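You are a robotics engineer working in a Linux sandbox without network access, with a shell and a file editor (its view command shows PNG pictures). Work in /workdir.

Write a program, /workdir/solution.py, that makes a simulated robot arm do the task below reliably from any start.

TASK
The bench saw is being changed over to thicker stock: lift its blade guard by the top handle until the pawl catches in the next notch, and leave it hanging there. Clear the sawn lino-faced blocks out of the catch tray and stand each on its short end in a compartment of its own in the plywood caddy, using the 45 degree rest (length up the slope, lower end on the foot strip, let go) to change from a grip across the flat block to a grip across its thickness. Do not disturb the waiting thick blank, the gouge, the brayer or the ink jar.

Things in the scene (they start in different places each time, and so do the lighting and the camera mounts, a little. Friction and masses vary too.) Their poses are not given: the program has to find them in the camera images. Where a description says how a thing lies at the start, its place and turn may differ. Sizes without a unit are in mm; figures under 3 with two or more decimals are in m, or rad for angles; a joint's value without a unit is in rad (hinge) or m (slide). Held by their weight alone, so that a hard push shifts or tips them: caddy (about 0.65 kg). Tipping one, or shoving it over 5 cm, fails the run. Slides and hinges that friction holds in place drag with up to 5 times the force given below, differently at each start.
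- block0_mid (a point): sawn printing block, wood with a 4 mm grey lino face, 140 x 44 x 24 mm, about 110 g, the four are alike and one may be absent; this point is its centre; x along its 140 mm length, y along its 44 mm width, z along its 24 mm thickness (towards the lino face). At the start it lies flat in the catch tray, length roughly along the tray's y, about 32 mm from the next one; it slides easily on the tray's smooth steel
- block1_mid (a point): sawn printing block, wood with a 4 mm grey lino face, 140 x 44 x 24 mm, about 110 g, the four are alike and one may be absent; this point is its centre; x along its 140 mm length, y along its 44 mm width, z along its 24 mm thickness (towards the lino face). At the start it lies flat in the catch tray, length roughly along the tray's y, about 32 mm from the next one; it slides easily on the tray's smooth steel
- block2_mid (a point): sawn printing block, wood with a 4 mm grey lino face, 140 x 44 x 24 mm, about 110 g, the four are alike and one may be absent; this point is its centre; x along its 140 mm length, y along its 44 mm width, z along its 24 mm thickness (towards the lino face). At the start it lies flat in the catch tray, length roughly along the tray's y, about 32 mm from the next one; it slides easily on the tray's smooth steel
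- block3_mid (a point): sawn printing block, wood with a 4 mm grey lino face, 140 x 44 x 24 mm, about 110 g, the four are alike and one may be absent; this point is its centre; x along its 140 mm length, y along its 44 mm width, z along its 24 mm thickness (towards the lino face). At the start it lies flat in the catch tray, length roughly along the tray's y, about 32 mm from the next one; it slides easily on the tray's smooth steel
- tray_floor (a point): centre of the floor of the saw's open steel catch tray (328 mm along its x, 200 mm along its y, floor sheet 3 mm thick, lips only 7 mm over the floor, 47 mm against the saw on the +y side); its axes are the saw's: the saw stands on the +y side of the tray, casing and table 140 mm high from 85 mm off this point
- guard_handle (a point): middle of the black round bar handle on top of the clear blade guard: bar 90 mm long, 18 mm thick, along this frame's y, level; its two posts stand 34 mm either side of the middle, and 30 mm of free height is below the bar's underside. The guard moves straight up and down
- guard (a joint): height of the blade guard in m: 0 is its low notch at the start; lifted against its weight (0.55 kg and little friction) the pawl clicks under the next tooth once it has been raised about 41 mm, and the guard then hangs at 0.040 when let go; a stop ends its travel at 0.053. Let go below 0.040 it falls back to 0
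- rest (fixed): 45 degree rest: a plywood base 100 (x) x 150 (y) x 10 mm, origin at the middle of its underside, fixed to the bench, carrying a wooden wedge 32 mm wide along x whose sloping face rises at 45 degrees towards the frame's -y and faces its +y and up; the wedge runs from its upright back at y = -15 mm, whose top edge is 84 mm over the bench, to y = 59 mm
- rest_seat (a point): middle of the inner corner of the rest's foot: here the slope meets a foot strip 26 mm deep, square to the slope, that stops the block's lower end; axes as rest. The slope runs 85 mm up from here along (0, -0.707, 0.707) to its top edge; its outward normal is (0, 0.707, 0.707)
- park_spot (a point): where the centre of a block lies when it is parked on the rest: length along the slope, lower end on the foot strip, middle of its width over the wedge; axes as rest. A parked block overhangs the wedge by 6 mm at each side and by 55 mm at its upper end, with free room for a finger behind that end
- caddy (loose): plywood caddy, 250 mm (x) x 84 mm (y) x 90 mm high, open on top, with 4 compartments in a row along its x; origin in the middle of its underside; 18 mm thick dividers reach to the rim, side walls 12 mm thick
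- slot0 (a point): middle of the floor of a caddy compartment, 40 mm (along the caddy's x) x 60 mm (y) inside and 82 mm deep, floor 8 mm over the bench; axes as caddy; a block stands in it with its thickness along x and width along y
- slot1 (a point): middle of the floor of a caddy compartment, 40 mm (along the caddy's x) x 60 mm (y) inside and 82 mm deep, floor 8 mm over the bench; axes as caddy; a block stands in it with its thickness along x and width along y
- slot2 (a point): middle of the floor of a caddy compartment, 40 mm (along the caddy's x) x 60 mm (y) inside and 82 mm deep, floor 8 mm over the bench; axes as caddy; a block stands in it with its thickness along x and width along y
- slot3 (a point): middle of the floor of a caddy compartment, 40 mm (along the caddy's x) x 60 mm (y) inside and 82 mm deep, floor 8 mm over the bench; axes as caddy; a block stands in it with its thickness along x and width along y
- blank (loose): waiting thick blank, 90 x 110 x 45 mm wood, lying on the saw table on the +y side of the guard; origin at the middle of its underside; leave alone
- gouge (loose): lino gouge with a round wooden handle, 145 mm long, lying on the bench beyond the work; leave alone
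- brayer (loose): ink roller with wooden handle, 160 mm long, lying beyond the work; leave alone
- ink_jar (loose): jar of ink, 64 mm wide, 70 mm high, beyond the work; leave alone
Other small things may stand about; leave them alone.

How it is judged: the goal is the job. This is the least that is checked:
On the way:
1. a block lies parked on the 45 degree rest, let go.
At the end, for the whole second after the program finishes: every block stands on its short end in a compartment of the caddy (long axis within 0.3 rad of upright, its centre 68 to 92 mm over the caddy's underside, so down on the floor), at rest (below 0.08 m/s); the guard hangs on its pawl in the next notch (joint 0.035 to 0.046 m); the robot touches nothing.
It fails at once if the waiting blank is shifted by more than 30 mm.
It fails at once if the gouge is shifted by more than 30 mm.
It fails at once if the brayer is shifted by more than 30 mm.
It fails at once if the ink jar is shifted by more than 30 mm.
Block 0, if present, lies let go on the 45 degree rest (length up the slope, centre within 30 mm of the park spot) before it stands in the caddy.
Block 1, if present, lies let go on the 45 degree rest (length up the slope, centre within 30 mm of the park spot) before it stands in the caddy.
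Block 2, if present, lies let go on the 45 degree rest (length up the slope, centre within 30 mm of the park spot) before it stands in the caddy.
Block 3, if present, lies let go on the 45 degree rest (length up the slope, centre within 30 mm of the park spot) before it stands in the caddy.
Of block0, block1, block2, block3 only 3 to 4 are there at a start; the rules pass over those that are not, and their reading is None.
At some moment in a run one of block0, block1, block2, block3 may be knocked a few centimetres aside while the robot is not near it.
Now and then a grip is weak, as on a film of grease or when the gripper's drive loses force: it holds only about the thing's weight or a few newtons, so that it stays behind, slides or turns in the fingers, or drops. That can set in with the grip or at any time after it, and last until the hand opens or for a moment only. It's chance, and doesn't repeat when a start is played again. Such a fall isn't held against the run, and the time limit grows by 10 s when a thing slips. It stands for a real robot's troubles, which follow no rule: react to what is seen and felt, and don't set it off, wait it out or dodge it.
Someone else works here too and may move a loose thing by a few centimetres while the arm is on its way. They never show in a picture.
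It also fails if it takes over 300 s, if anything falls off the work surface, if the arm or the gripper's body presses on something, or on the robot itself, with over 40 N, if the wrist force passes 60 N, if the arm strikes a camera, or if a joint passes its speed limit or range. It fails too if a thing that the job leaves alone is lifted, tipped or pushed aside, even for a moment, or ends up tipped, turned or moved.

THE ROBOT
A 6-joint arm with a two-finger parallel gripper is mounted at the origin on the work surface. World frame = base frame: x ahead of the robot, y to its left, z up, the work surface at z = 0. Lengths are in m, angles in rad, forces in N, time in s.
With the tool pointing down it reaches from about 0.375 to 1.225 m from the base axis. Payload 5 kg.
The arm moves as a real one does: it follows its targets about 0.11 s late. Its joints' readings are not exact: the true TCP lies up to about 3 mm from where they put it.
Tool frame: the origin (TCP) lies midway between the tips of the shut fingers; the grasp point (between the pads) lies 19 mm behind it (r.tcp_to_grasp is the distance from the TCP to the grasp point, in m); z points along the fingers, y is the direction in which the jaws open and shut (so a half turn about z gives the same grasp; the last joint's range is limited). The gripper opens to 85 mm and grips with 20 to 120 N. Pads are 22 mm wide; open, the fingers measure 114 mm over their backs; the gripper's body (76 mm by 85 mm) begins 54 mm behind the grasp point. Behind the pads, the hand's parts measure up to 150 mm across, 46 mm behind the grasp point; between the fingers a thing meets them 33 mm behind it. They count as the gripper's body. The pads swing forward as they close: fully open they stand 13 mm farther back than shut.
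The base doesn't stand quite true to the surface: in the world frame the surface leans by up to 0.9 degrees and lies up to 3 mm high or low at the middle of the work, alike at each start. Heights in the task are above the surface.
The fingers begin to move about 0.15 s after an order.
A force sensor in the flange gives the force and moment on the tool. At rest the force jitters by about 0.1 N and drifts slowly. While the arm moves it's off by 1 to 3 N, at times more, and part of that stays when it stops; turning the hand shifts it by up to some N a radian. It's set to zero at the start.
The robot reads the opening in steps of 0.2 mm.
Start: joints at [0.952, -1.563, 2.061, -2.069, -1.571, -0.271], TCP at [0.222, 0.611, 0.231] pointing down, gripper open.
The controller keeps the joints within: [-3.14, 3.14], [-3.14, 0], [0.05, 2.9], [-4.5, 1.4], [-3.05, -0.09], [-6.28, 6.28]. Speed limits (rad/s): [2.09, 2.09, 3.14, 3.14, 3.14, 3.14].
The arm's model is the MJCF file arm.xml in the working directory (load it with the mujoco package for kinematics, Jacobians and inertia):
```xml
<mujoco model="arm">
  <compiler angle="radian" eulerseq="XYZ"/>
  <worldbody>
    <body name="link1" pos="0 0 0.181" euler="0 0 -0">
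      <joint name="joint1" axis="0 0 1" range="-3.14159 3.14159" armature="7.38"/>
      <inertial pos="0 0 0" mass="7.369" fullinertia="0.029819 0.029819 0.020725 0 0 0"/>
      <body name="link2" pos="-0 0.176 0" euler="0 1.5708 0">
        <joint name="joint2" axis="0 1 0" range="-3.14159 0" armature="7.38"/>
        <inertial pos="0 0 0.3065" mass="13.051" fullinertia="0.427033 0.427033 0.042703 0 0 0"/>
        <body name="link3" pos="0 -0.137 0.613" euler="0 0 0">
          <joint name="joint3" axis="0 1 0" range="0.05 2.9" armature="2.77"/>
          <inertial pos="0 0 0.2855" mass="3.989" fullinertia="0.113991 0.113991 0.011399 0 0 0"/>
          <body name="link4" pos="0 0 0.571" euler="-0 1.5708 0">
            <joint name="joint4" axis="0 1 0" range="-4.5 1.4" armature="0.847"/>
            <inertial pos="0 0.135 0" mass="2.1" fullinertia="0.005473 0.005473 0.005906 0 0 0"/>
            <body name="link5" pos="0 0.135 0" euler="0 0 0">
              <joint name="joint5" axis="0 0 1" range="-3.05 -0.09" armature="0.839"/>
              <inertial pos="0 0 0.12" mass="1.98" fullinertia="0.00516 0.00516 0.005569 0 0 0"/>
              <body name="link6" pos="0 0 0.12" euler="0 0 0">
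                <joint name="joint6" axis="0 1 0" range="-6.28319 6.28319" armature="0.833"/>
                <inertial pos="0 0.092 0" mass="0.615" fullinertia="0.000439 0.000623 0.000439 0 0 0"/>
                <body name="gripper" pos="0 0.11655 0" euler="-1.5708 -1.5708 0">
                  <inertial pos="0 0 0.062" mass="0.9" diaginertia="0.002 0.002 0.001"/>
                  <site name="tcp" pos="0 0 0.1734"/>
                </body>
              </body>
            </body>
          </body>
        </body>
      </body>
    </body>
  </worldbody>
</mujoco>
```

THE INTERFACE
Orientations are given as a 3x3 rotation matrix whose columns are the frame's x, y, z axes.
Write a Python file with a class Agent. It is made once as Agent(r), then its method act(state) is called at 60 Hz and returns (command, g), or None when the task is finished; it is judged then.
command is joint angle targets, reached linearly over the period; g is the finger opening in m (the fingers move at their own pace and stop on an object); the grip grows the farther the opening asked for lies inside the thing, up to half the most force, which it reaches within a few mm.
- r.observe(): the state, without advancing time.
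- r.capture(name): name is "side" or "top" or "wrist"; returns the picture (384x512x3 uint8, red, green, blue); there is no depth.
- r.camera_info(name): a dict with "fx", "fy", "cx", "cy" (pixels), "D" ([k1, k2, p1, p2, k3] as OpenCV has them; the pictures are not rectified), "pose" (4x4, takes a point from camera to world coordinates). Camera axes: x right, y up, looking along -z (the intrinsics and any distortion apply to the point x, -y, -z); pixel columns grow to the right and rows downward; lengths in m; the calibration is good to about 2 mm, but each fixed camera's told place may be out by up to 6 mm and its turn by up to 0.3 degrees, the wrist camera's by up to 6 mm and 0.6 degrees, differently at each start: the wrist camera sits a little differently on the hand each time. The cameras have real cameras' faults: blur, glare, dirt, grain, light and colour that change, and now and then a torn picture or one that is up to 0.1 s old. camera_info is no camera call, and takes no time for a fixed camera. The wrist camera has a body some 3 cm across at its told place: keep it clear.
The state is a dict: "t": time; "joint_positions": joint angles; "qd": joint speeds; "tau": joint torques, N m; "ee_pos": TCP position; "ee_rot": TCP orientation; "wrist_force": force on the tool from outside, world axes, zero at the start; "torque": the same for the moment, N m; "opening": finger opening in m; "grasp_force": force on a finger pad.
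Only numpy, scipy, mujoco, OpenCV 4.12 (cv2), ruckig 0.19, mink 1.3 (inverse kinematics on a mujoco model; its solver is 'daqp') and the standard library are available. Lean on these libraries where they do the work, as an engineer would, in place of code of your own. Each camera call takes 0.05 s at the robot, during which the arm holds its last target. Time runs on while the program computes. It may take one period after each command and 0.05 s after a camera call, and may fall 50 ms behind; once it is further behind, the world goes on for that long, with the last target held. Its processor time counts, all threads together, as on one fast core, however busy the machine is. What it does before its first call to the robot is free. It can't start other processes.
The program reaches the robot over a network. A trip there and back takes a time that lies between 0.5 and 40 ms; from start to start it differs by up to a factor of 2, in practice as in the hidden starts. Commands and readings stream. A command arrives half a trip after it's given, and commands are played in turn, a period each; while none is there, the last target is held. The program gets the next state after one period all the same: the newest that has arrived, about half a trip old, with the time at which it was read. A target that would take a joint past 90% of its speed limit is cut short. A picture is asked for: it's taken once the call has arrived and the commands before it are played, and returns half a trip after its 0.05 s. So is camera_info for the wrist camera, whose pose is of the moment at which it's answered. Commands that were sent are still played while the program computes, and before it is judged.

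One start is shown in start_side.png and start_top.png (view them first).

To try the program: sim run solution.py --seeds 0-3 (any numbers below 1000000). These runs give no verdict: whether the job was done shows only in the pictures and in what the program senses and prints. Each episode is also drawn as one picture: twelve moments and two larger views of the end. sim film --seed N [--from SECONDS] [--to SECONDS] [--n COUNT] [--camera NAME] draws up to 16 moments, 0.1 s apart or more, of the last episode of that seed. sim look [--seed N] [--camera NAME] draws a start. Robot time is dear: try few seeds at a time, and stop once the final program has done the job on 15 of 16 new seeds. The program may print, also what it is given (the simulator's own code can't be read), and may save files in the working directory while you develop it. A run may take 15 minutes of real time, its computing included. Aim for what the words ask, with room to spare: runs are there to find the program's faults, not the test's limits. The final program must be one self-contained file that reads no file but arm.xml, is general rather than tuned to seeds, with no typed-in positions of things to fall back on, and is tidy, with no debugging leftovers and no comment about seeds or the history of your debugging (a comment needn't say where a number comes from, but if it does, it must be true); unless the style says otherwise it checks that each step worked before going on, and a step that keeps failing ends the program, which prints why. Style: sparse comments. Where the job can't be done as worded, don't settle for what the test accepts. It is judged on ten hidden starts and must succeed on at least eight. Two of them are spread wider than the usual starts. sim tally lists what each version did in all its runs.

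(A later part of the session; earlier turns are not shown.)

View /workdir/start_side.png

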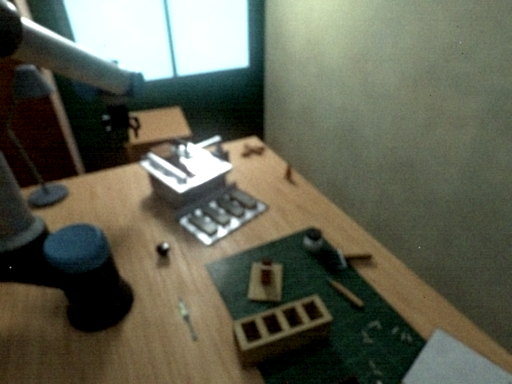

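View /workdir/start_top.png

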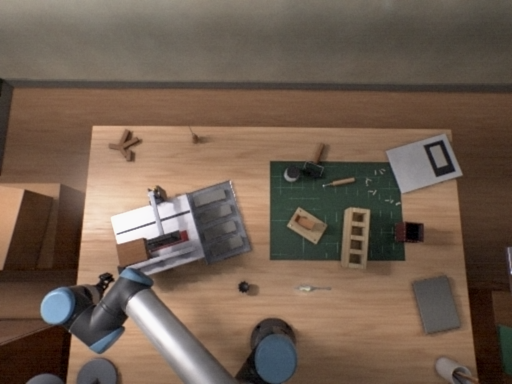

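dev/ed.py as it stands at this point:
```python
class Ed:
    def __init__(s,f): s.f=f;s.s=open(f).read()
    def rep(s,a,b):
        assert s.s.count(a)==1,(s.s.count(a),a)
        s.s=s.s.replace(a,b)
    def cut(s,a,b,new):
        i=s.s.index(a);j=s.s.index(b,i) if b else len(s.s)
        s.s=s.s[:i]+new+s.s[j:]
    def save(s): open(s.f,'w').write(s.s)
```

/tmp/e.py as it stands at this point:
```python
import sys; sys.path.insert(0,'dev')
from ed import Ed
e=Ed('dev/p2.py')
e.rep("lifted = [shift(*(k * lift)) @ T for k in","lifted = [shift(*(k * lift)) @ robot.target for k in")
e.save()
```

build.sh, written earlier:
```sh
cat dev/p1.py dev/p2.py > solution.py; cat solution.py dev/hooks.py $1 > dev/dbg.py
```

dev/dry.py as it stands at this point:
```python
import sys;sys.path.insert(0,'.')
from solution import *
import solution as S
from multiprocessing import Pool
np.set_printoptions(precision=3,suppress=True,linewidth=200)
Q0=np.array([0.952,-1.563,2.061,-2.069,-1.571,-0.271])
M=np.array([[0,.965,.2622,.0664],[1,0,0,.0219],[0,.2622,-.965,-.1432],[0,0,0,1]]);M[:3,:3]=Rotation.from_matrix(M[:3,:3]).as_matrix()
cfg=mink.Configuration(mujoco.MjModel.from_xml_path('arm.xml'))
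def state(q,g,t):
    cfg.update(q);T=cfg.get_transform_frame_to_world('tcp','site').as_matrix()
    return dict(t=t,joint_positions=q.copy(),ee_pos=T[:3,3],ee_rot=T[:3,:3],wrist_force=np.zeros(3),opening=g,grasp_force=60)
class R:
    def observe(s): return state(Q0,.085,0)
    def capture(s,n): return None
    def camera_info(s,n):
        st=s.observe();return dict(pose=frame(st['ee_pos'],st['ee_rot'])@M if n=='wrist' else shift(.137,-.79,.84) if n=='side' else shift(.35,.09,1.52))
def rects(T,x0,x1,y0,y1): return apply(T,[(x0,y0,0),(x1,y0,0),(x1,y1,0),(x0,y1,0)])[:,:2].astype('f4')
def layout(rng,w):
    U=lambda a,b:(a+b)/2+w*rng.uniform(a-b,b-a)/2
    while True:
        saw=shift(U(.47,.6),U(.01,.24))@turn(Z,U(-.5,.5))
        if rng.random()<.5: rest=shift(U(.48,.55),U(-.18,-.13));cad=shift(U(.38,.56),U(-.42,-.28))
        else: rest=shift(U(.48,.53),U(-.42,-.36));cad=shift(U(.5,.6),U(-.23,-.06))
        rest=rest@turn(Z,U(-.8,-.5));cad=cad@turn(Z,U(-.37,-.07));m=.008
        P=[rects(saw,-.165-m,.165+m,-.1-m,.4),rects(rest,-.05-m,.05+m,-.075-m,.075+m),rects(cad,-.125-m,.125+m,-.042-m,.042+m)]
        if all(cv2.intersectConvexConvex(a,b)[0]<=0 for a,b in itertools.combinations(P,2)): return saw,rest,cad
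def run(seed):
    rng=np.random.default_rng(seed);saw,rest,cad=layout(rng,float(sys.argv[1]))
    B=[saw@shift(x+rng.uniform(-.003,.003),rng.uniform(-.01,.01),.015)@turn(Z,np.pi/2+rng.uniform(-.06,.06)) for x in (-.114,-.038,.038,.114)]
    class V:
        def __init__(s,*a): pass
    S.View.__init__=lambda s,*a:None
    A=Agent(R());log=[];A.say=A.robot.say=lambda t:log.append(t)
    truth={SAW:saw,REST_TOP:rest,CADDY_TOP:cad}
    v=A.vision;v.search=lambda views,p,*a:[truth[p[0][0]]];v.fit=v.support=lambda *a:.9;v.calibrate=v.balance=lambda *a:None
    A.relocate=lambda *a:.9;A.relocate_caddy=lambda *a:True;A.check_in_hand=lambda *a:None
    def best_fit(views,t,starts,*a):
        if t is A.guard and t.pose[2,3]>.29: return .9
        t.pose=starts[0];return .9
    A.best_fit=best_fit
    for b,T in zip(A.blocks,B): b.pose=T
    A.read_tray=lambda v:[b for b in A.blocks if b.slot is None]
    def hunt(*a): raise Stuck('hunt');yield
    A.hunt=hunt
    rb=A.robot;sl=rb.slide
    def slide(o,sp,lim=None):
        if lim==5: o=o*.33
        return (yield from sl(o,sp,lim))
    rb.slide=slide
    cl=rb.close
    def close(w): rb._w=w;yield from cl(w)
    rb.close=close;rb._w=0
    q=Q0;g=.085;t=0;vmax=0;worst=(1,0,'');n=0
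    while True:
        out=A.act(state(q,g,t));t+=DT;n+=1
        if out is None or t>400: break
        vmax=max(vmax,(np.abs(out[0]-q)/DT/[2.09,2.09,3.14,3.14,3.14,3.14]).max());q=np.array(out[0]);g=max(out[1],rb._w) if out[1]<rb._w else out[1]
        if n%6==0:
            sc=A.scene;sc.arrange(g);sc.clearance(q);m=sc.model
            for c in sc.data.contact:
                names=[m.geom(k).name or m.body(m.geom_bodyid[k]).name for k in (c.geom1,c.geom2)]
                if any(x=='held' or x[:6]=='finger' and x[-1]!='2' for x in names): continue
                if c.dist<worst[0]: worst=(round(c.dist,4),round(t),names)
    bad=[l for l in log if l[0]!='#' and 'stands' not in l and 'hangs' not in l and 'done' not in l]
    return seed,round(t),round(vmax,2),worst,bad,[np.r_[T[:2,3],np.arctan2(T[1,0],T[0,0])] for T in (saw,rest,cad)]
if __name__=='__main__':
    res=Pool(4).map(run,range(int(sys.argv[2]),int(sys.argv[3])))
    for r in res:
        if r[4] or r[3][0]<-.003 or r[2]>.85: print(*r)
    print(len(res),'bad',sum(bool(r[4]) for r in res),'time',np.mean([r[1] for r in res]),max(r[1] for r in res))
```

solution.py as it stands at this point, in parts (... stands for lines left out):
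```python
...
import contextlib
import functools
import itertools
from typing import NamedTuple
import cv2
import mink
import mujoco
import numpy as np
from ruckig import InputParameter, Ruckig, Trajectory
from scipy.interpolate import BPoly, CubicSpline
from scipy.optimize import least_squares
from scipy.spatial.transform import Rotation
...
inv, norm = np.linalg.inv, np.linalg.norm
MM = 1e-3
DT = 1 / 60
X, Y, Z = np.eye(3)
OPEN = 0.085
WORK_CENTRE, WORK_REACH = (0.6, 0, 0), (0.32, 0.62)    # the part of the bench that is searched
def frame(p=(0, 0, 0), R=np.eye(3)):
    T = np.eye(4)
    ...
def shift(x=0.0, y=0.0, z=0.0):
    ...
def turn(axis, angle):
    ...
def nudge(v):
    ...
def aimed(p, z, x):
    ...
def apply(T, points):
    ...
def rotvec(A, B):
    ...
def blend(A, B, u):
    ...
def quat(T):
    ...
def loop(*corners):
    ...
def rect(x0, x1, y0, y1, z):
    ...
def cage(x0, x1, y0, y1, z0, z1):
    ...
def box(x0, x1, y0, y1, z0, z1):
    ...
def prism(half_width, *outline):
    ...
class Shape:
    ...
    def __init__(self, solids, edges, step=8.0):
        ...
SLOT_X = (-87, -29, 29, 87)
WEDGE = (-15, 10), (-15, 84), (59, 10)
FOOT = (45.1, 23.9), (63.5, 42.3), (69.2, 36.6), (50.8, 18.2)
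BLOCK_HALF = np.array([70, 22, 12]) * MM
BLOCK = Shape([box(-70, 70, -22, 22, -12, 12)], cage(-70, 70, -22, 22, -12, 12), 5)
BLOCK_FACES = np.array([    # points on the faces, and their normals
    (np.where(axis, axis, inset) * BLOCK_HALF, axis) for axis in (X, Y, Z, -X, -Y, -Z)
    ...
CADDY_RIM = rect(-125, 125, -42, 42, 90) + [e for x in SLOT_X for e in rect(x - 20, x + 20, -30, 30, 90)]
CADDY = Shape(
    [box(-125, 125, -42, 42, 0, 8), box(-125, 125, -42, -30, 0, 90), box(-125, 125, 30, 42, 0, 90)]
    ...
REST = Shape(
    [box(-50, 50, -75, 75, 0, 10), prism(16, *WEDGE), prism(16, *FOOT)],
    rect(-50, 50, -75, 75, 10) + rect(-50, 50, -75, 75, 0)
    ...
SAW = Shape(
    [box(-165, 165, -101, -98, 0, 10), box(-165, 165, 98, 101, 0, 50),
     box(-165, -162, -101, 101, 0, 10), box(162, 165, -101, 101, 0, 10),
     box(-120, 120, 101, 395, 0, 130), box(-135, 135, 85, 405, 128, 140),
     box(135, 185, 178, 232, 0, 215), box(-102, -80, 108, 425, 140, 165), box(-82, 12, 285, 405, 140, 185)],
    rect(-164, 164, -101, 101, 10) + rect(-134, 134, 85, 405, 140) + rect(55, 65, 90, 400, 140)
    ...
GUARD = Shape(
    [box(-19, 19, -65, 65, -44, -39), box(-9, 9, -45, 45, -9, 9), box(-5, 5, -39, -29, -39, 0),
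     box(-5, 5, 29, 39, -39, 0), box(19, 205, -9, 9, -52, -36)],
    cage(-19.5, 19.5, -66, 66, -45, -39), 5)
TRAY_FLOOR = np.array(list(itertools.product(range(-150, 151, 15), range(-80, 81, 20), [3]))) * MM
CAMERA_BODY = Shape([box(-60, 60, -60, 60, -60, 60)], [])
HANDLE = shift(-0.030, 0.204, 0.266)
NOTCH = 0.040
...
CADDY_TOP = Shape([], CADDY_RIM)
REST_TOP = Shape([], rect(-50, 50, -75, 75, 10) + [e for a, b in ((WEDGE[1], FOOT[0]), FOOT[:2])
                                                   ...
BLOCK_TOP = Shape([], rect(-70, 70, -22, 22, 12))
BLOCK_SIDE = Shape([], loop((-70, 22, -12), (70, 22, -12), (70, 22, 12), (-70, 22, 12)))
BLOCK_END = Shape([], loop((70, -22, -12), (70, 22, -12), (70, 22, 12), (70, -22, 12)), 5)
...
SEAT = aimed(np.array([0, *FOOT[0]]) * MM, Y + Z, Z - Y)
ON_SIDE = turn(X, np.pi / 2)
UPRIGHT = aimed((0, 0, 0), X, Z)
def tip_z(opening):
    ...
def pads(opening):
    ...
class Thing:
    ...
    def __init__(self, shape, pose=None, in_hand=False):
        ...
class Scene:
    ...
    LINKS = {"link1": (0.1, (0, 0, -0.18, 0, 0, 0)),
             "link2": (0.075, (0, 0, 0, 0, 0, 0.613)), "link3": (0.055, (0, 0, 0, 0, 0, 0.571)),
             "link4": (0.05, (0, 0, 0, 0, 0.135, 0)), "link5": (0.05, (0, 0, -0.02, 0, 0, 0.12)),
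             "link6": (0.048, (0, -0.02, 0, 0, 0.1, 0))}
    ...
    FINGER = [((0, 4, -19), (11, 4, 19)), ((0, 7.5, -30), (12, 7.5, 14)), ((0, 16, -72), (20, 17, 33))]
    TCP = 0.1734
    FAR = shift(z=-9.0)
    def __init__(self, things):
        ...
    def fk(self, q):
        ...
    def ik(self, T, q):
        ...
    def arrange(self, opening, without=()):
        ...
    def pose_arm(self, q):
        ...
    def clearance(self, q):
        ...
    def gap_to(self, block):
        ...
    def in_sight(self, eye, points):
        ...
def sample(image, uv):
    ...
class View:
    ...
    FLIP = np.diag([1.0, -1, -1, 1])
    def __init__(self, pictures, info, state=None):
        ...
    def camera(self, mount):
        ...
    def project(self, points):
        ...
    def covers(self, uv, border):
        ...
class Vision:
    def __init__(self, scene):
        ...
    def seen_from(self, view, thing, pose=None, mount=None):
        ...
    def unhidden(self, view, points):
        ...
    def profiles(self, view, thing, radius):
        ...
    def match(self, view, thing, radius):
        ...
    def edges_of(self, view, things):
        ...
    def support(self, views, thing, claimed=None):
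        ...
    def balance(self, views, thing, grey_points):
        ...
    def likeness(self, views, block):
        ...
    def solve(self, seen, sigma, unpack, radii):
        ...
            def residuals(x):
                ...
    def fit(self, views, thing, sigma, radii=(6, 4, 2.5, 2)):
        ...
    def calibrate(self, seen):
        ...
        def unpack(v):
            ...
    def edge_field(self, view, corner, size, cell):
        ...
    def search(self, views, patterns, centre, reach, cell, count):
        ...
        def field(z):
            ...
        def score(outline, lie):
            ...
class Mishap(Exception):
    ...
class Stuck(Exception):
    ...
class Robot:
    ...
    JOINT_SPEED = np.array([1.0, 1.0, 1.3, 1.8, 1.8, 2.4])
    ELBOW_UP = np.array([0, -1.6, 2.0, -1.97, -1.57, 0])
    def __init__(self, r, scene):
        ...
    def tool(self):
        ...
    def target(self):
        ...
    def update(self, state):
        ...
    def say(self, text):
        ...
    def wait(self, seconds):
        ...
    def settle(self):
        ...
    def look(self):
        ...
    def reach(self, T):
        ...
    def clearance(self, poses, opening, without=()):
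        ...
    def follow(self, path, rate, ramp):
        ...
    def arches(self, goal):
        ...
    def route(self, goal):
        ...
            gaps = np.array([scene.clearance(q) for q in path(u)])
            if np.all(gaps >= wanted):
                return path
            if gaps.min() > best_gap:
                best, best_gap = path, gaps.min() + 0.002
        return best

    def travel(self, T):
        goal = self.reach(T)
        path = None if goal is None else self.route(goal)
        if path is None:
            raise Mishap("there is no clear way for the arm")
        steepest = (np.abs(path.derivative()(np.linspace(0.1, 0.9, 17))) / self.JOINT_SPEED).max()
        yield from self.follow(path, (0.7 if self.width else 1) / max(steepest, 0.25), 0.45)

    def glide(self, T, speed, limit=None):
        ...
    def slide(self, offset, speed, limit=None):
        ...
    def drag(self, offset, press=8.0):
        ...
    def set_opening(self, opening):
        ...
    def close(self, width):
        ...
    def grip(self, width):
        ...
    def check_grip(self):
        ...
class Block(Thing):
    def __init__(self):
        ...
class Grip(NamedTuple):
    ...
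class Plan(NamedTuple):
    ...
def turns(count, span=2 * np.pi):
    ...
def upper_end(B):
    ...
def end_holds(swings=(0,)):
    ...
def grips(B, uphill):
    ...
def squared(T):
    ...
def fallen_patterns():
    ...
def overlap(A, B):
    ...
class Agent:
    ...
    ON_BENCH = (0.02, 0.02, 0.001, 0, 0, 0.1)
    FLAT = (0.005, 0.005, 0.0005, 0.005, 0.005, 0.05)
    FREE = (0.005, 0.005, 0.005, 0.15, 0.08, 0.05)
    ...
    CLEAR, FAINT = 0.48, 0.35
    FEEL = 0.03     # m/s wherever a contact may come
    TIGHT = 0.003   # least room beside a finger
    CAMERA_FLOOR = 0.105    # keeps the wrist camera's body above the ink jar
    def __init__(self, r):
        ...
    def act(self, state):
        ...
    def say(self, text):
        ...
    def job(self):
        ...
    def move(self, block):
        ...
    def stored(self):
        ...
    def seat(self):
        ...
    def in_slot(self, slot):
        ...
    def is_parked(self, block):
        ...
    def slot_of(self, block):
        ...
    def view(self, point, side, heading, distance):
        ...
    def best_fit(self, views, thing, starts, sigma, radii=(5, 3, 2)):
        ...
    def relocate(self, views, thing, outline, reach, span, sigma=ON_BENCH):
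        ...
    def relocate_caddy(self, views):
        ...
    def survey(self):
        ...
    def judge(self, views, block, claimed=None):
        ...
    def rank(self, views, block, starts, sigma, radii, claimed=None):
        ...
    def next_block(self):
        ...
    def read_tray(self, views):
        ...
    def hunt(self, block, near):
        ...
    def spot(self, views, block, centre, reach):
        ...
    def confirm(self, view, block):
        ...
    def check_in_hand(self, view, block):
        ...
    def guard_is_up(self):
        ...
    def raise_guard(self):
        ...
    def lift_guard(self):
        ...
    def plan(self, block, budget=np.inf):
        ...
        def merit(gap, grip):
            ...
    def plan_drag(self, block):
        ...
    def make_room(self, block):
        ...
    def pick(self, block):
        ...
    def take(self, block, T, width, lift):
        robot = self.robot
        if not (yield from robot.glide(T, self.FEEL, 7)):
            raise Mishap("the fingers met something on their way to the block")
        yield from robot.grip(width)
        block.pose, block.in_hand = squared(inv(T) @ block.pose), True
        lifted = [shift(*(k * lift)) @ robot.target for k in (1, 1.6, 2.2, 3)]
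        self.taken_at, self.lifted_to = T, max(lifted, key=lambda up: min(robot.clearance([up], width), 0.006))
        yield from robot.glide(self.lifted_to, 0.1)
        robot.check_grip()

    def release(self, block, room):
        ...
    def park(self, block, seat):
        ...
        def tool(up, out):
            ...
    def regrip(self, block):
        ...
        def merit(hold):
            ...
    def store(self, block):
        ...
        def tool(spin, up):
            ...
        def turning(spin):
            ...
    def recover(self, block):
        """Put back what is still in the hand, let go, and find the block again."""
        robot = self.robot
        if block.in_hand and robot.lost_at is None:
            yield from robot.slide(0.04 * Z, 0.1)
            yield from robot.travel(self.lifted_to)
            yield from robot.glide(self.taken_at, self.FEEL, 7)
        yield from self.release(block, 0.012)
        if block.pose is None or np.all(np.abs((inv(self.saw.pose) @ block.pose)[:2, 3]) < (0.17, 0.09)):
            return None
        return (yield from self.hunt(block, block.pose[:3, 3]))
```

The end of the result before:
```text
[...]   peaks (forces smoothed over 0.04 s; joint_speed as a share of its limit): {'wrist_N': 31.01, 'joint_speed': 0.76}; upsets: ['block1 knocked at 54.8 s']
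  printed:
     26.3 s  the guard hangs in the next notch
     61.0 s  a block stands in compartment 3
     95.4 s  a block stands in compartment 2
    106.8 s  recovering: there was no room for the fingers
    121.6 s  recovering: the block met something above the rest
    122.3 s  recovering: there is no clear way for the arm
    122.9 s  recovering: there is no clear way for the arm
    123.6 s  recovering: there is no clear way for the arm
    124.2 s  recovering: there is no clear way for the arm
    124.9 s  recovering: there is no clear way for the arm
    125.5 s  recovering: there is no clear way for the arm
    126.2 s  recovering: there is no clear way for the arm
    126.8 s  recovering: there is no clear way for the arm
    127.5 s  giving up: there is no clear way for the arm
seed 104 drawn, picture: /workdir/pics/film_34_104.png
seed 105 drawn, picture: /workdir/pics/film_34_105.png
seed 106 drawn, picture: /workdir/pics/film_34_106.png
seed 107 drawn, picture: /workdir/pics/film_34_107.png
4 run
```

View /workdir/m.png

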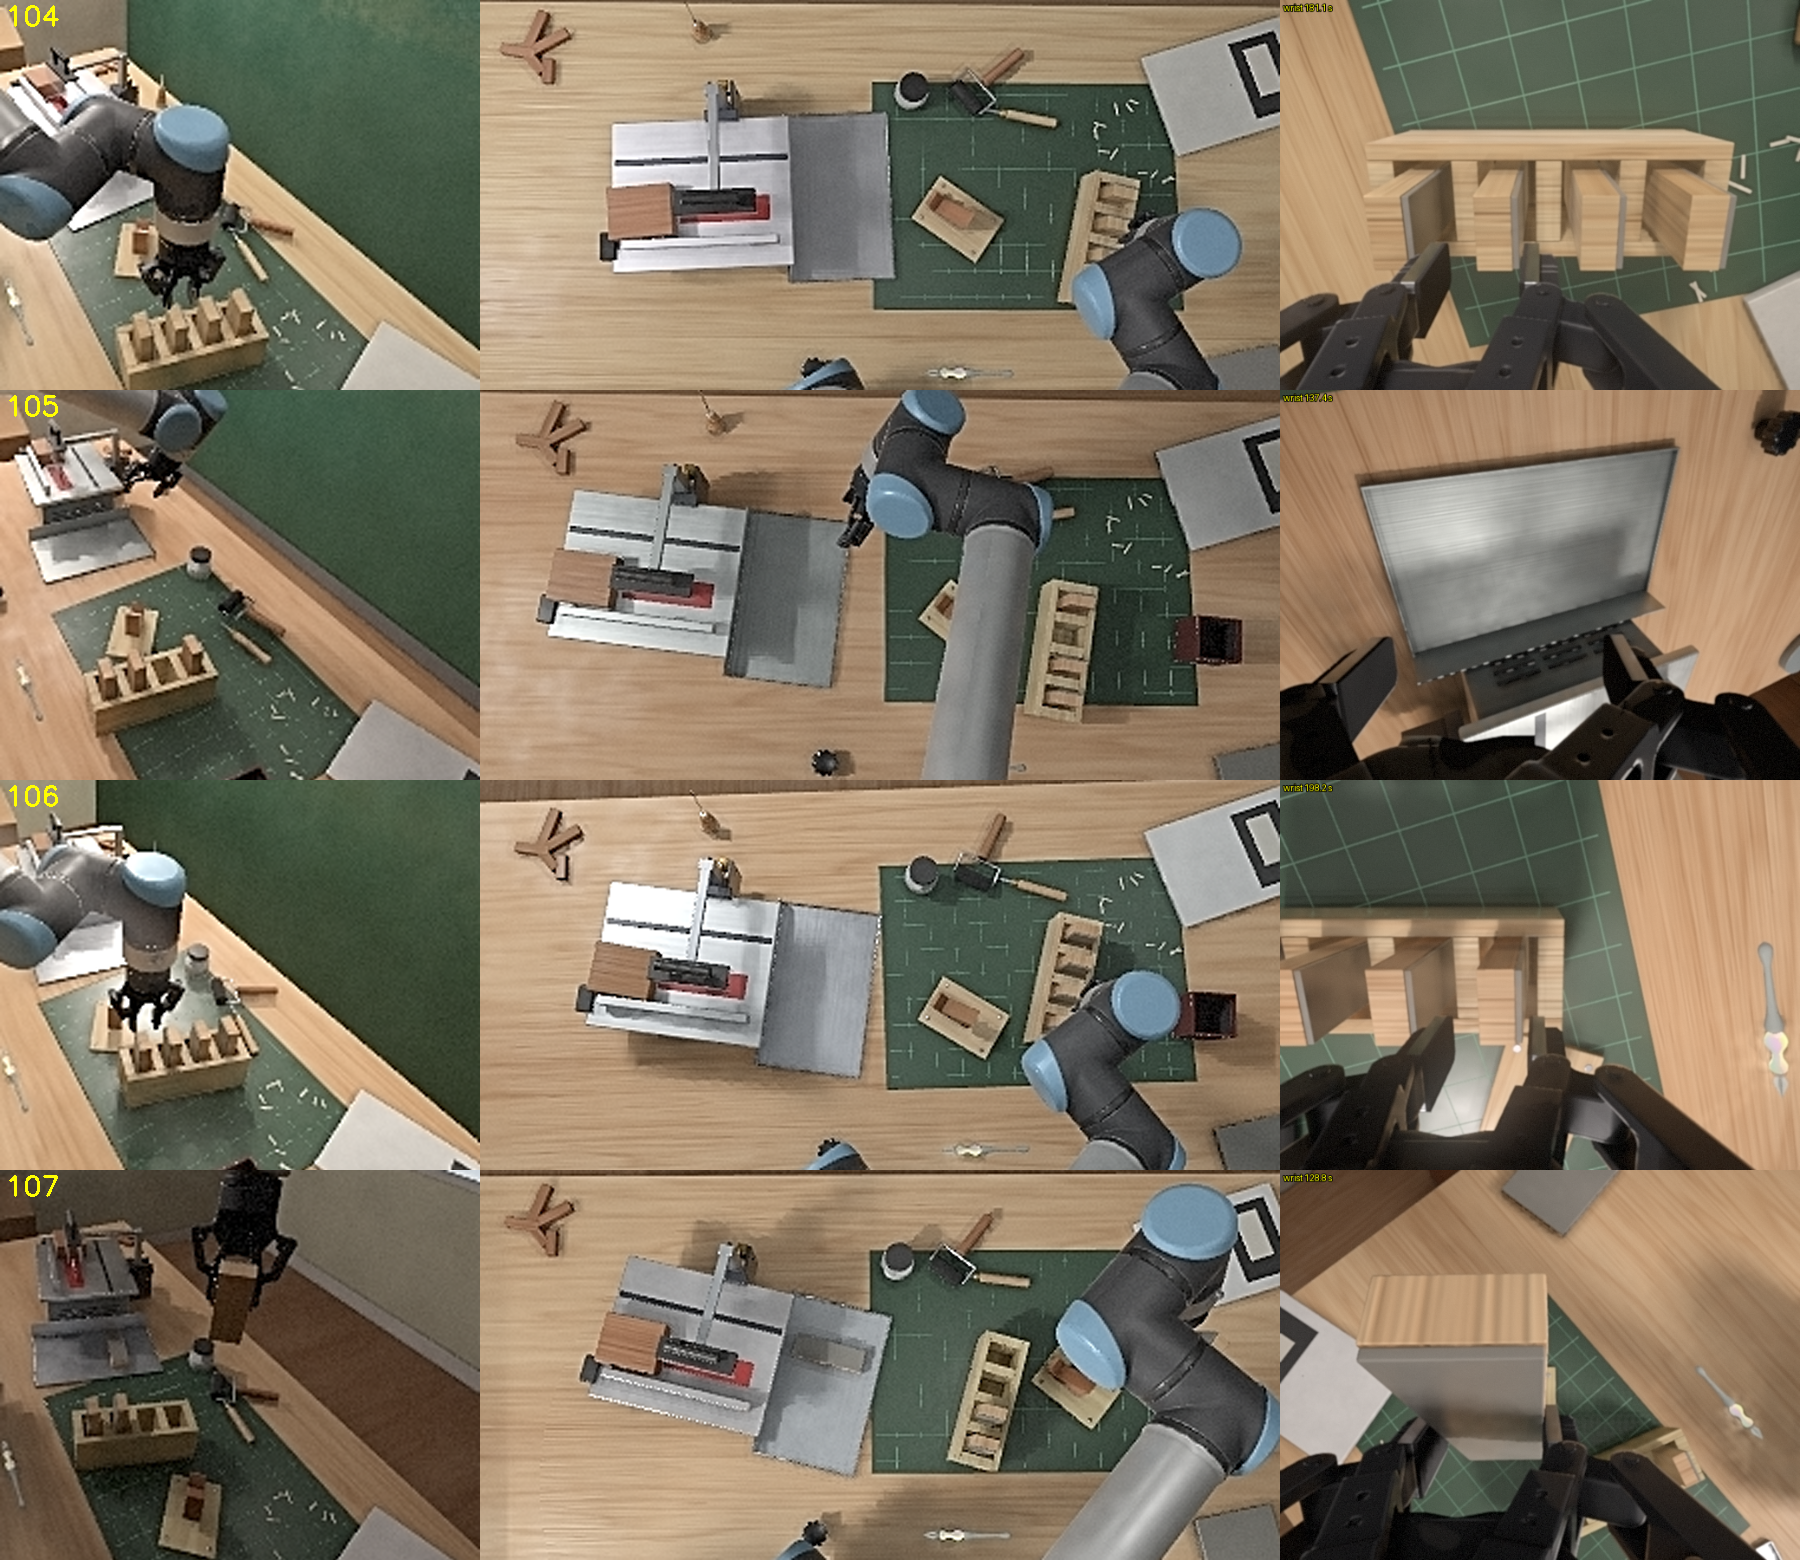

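```bash
cd /workdir/ && sim film --seed 107 --from 108 --to 123 --n 16 --camera wrist; sim film --seed 106 --from 111 --to 131 --n 16 --camera wrist; ls -t pics | head -3
```

```text
picture: /workdir/pics/part_3_107.png
picture: /workdir/pics/part_4_106.png
part_4_106.png
part_3_107.png
film_34_107.png
```

View /workdir/pics/part_3_107.png

View /workdir/pics/part_4_106.png

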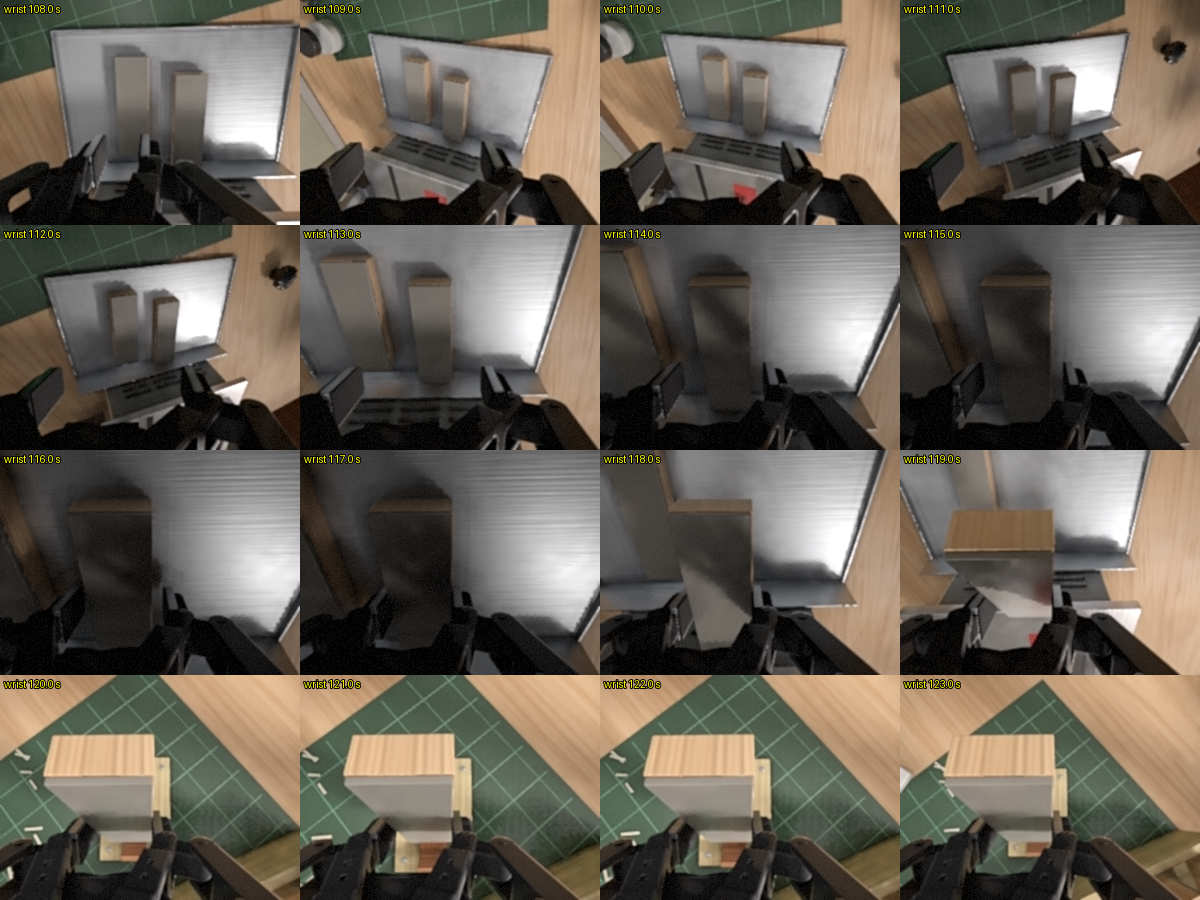

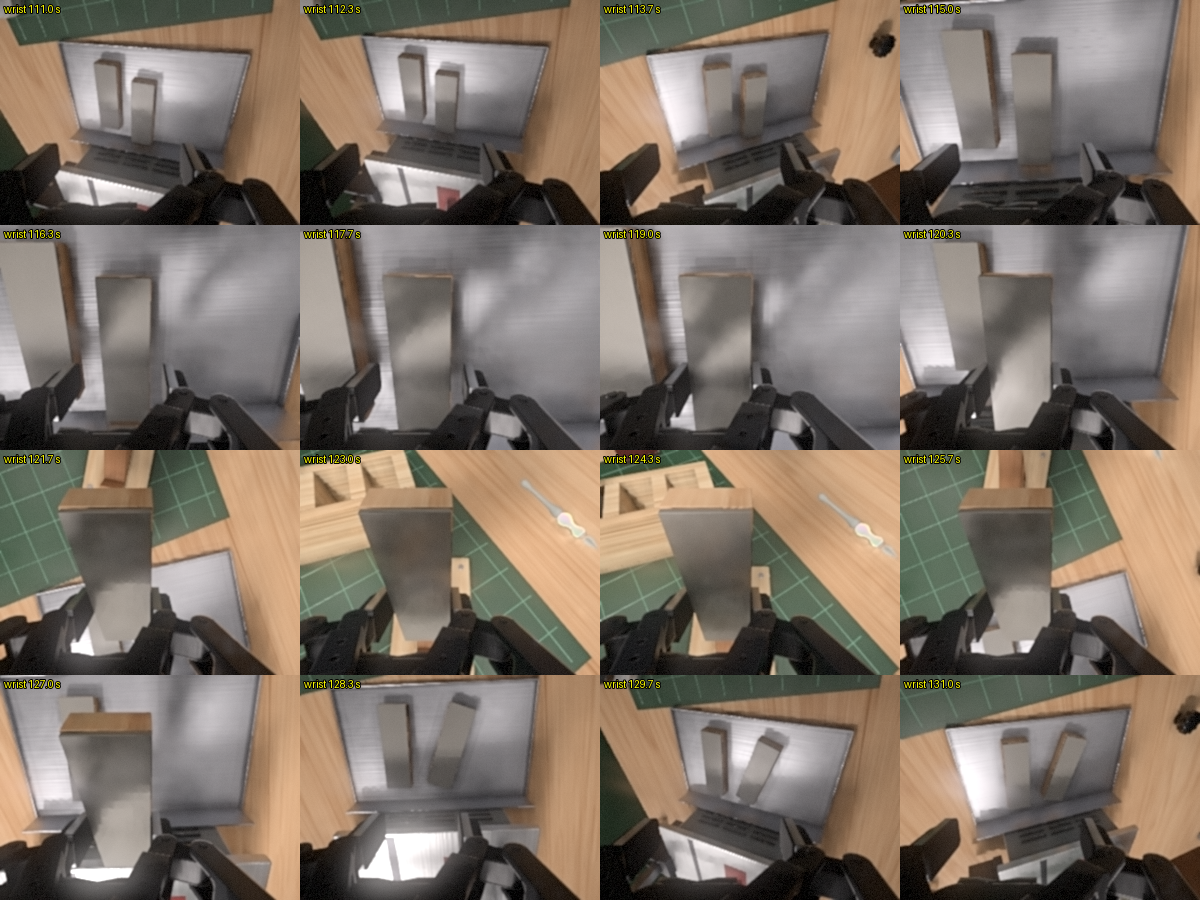

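```bash
cd /workdir/ && sim film --seed 107 --from 117.6 --to 119.1 --n 16 --camera wrist; sim film --seed 107 --from 117.8 --to 118.9 --n 12 --camera side;  sim film --seed 106 --from 119.9 --to 121.4 --n 16 --camera wrist; ls -t pics | head -3
```

```text
picture: /workdir/pics/part_5_107.png
picture: /workdir/pics/part_6_107.png
picture: /workdir/pics/part_7_106.png
part_7_106.png
part_6_107.png
part_5_107.png
```

View /workdir/pics/part_5_107.png

View /workdir/pics/part_6_107.png

View /workdir/pics/part_7_106.png

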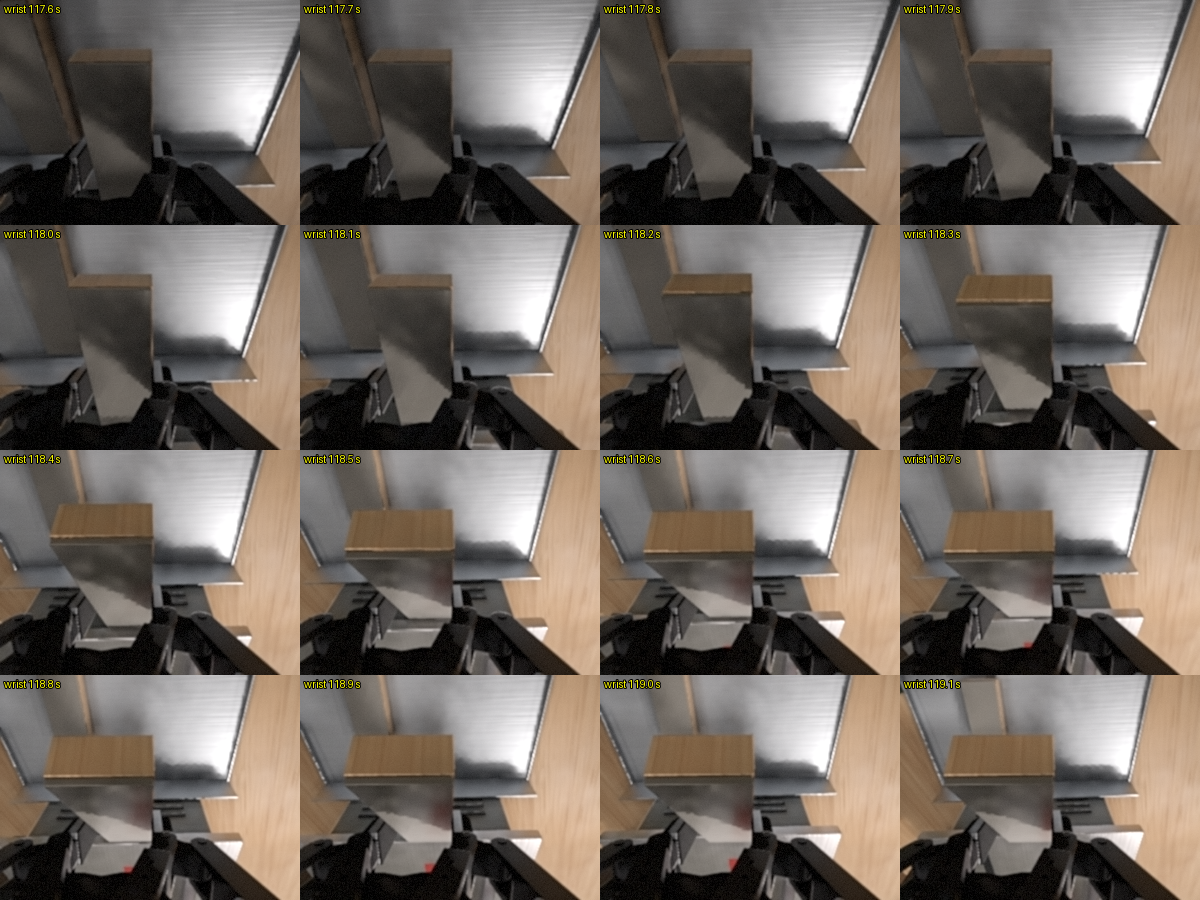

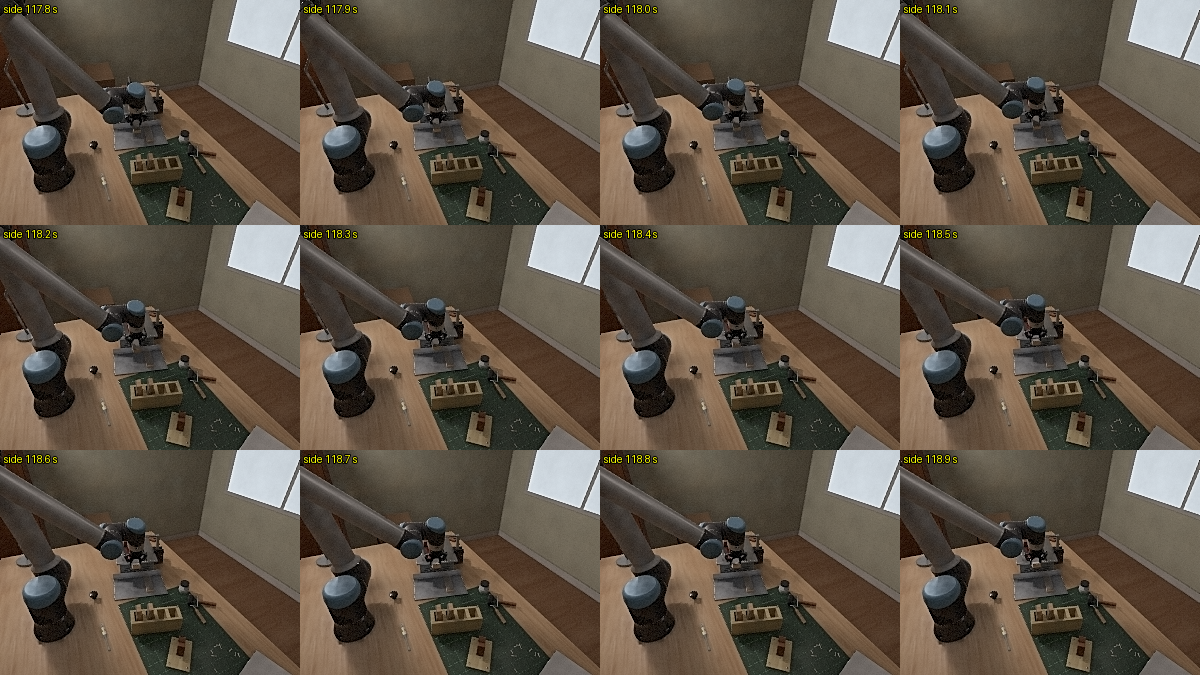

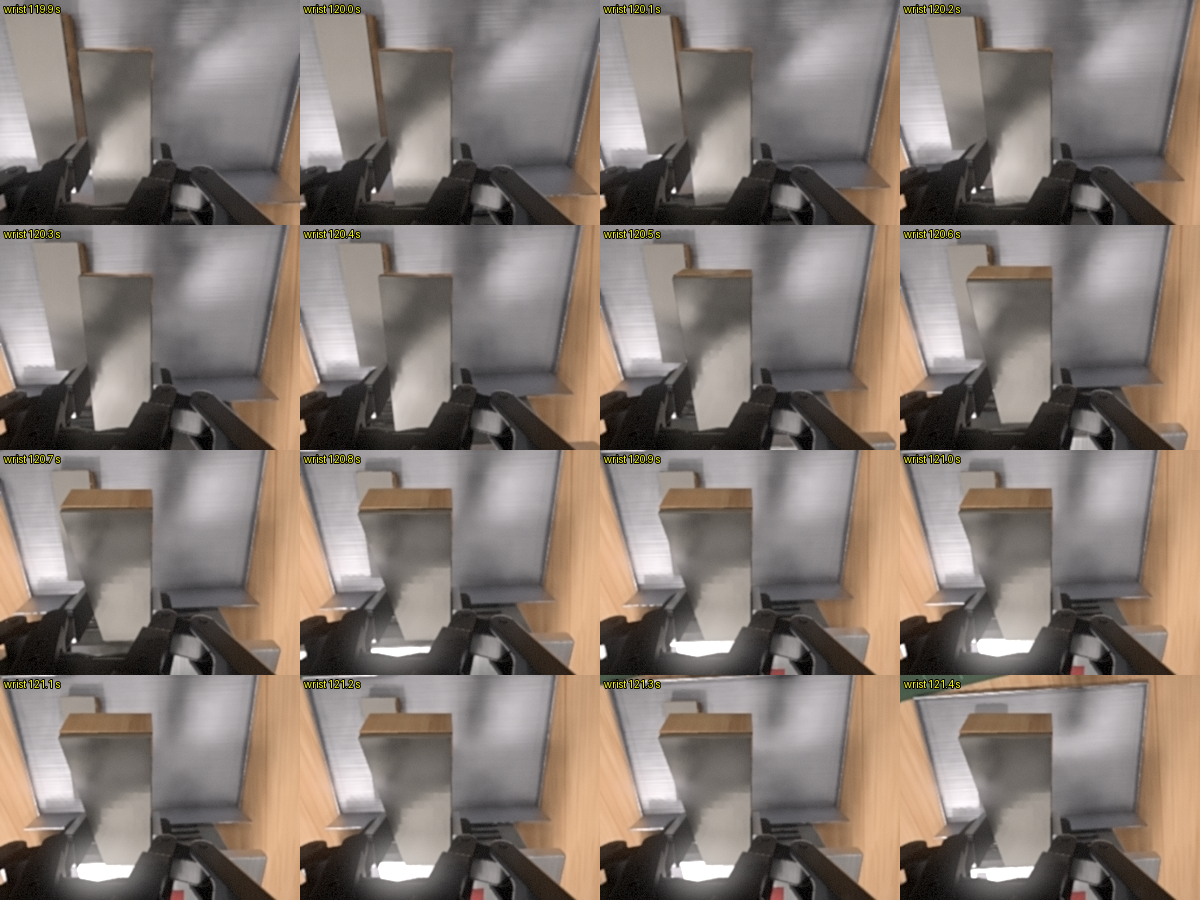

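```bash
cd /workdir/ && cat > /tmp/e.py <<'E'
import sys; sys.path.insert(0,'dev')
from ed import Ed
e=Ed('dev/p2.py')
e.rep("""        lifted = [shift(*(k * lift)) @ robot.target for k in (1, 1.6, 2.2, 3)]
        self.taken_at, self.lifted_to = T, max(lifted, key=lambda up: min(robot.clearance([up], width), 0.006))
""","""        self.taken_at, self.lifted_to = T, robot.way_out(lift)
""")
e.rep("""    def travel(self, T):
""","""    def way_out(self, lift):
        \"\"\"The end of a straight move, along the lift or slanting off it, that frees the load without a graze.\"\"\"
        T, enough = self.target, 0.016
        ahead = np.cross(T[:3, 1], Z)
        least = min(0.003, self.clearance([T], self.width) - 0.001)
        best, best_gap = shift(*lift) @ T, 0.0
        for k, slant in itertools.product((1, 1.6, 2.4), (0, 0.025, -0.025)):
            line = [shift(*(u * (k * lift + slant * ahead))) @ T for u in np.linspace(0, 1, int(8 * k))]
            gap = self.clearance(line[-1:], self.width)
            if gap > best_gap + 0.002 and self.clearance(line, self.width) > least:
                best, best_gap = line[-1], gap
            if best_gap > enough:
                break
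        return best

    def travel(self, T):
""")
e.rep("""            yield from robot.slide(0.04 * Z, 0.1)
            yield from robot.travel(self.lifted_to)
""","""            yield from robot.glide(robot.way_out(0.04 * Z), 0.1)
            above = [shift(z=z) @ self.lifted_to for z in (0.02, 0.045, 0.07, 0.1)]
            yield from robot.travel(max(above, key=lambda T: min(robot.clearance([T], robot.width), 0.008)))
""")
e.save()
s=open('dev/dry.py').read()
s=s.replace("rng.uniform(-.01,.01),.015)","rng.choice([-.025,0,.012,.02,.0265]),.015)")
s=s.replace("""                if any(x=='held' or""","""                if 'held' in names and ('thing0' in names or 'thing1' in names or 'thing3' in names) and c.dist<.001 and sc.fk(q)[2,3]>.04 and ('thing3' not in names or c.pos[2]>.02): log.append(f'HELD {t:.1f} {names} {c.dist:.4f}')
                if any(x=='held' or""")
s=s.replace("if n%6==0","if n%3==0")
open('dev/dry.py','w').write(s)
E
python3 /tmp/e.py; cp solution.py /tmp/old_solution.py; export OMP_NUM_THREADS=1; echo OLD; python3 dev/dry.py 1.0 0 4 | cut -c1-300; sh dev/build.sh; echo NEW; python3 dev/dry.py 1.0 0 24 | cut -c1-400; python3 dev/dry.py 1.6 100 160 | cut -c1-400
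```

```text
OLD
0 138 0.76 (-0.0002, 78, ['finger-12', 'thing6']) ["HELD 27.1 ['held', 'thing0'] 0.0008", "HELD 27.1 ['held', 'thing0'] 0.0008", "HELD 27.1 ['held', 'thing0'] 0.0008", "HELD 27.1 ['held', 'thing0'] 0.0008", "HELD 27.1 ['held', 'thing0'] 0.0008", "HELD 27.1 ['held', 'thing0'] 0.0008", "HELD 27.2 ['he
1 139 0.76 (-0.0002, 109, ['finger12', 'thing4']) ["HELD 28.8 ['held', 'thing0'] -0.0032", "HELD 28.8 ['held', 'thing0'] -0.0032", "HELD 28.8 ['held', 'thing0'] -0.0032", "HELD 28.8 ['held', 'thing0'] -0.0032", "HELD 28.8 ['held', 'thing0'] -0.0032", "HELD 28.8 ['held', 'thing0'] -0.0082", "HELD 28.
2 139 0.76 (-0.0002, 78, ['finger-12', 'thing4']) ["HELD 87.1 ['held', 'thing0'] 0.0002", "HELD 87.1 ['held', 'thing0'] 0.0002", "HELD 87.1 ['held', 'thing0'] 0.0002", "HELD 87.1 ['held', 'thing0'] 0.0002", "HELD 87.1 ['held', 'thing0'] 0.0002", "HELD 87.2 ['held', 'thing0'] -0.0048", "HELD 87.2 ['h
3 135 0.76 (-0.0002, 106, ['finger12', 'thing4']) ["HELD 28.2 ['held', 'thing0'] 0.0002", "HELD 28.2 ['held', 'thing0'] 0.0002", "HELD 28.2 ['held', 'thing0'] 0.0002", "HELD 28.2 ['held', 'thing0'] 0.0002", "HELD 28.2 ['held', 'thing0'] 0.0002", "HELD 28.3 ['held', 'thing0'] -0.0048", "HELD 28.3 ['h
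4 bad 4 time 137.75 139
NEW
14 137 0.76 (-0.004, 136, ['finger12', 'thing5']) [] [array([0.53 , 0.215, 0.051]), array([ 0.527, -0.178, -0.753]), array([ 0.408, -0.298, -0.361])]
24 bad 0 time 136.25 139
60 bad 0 time 136.11666666666667 141
```

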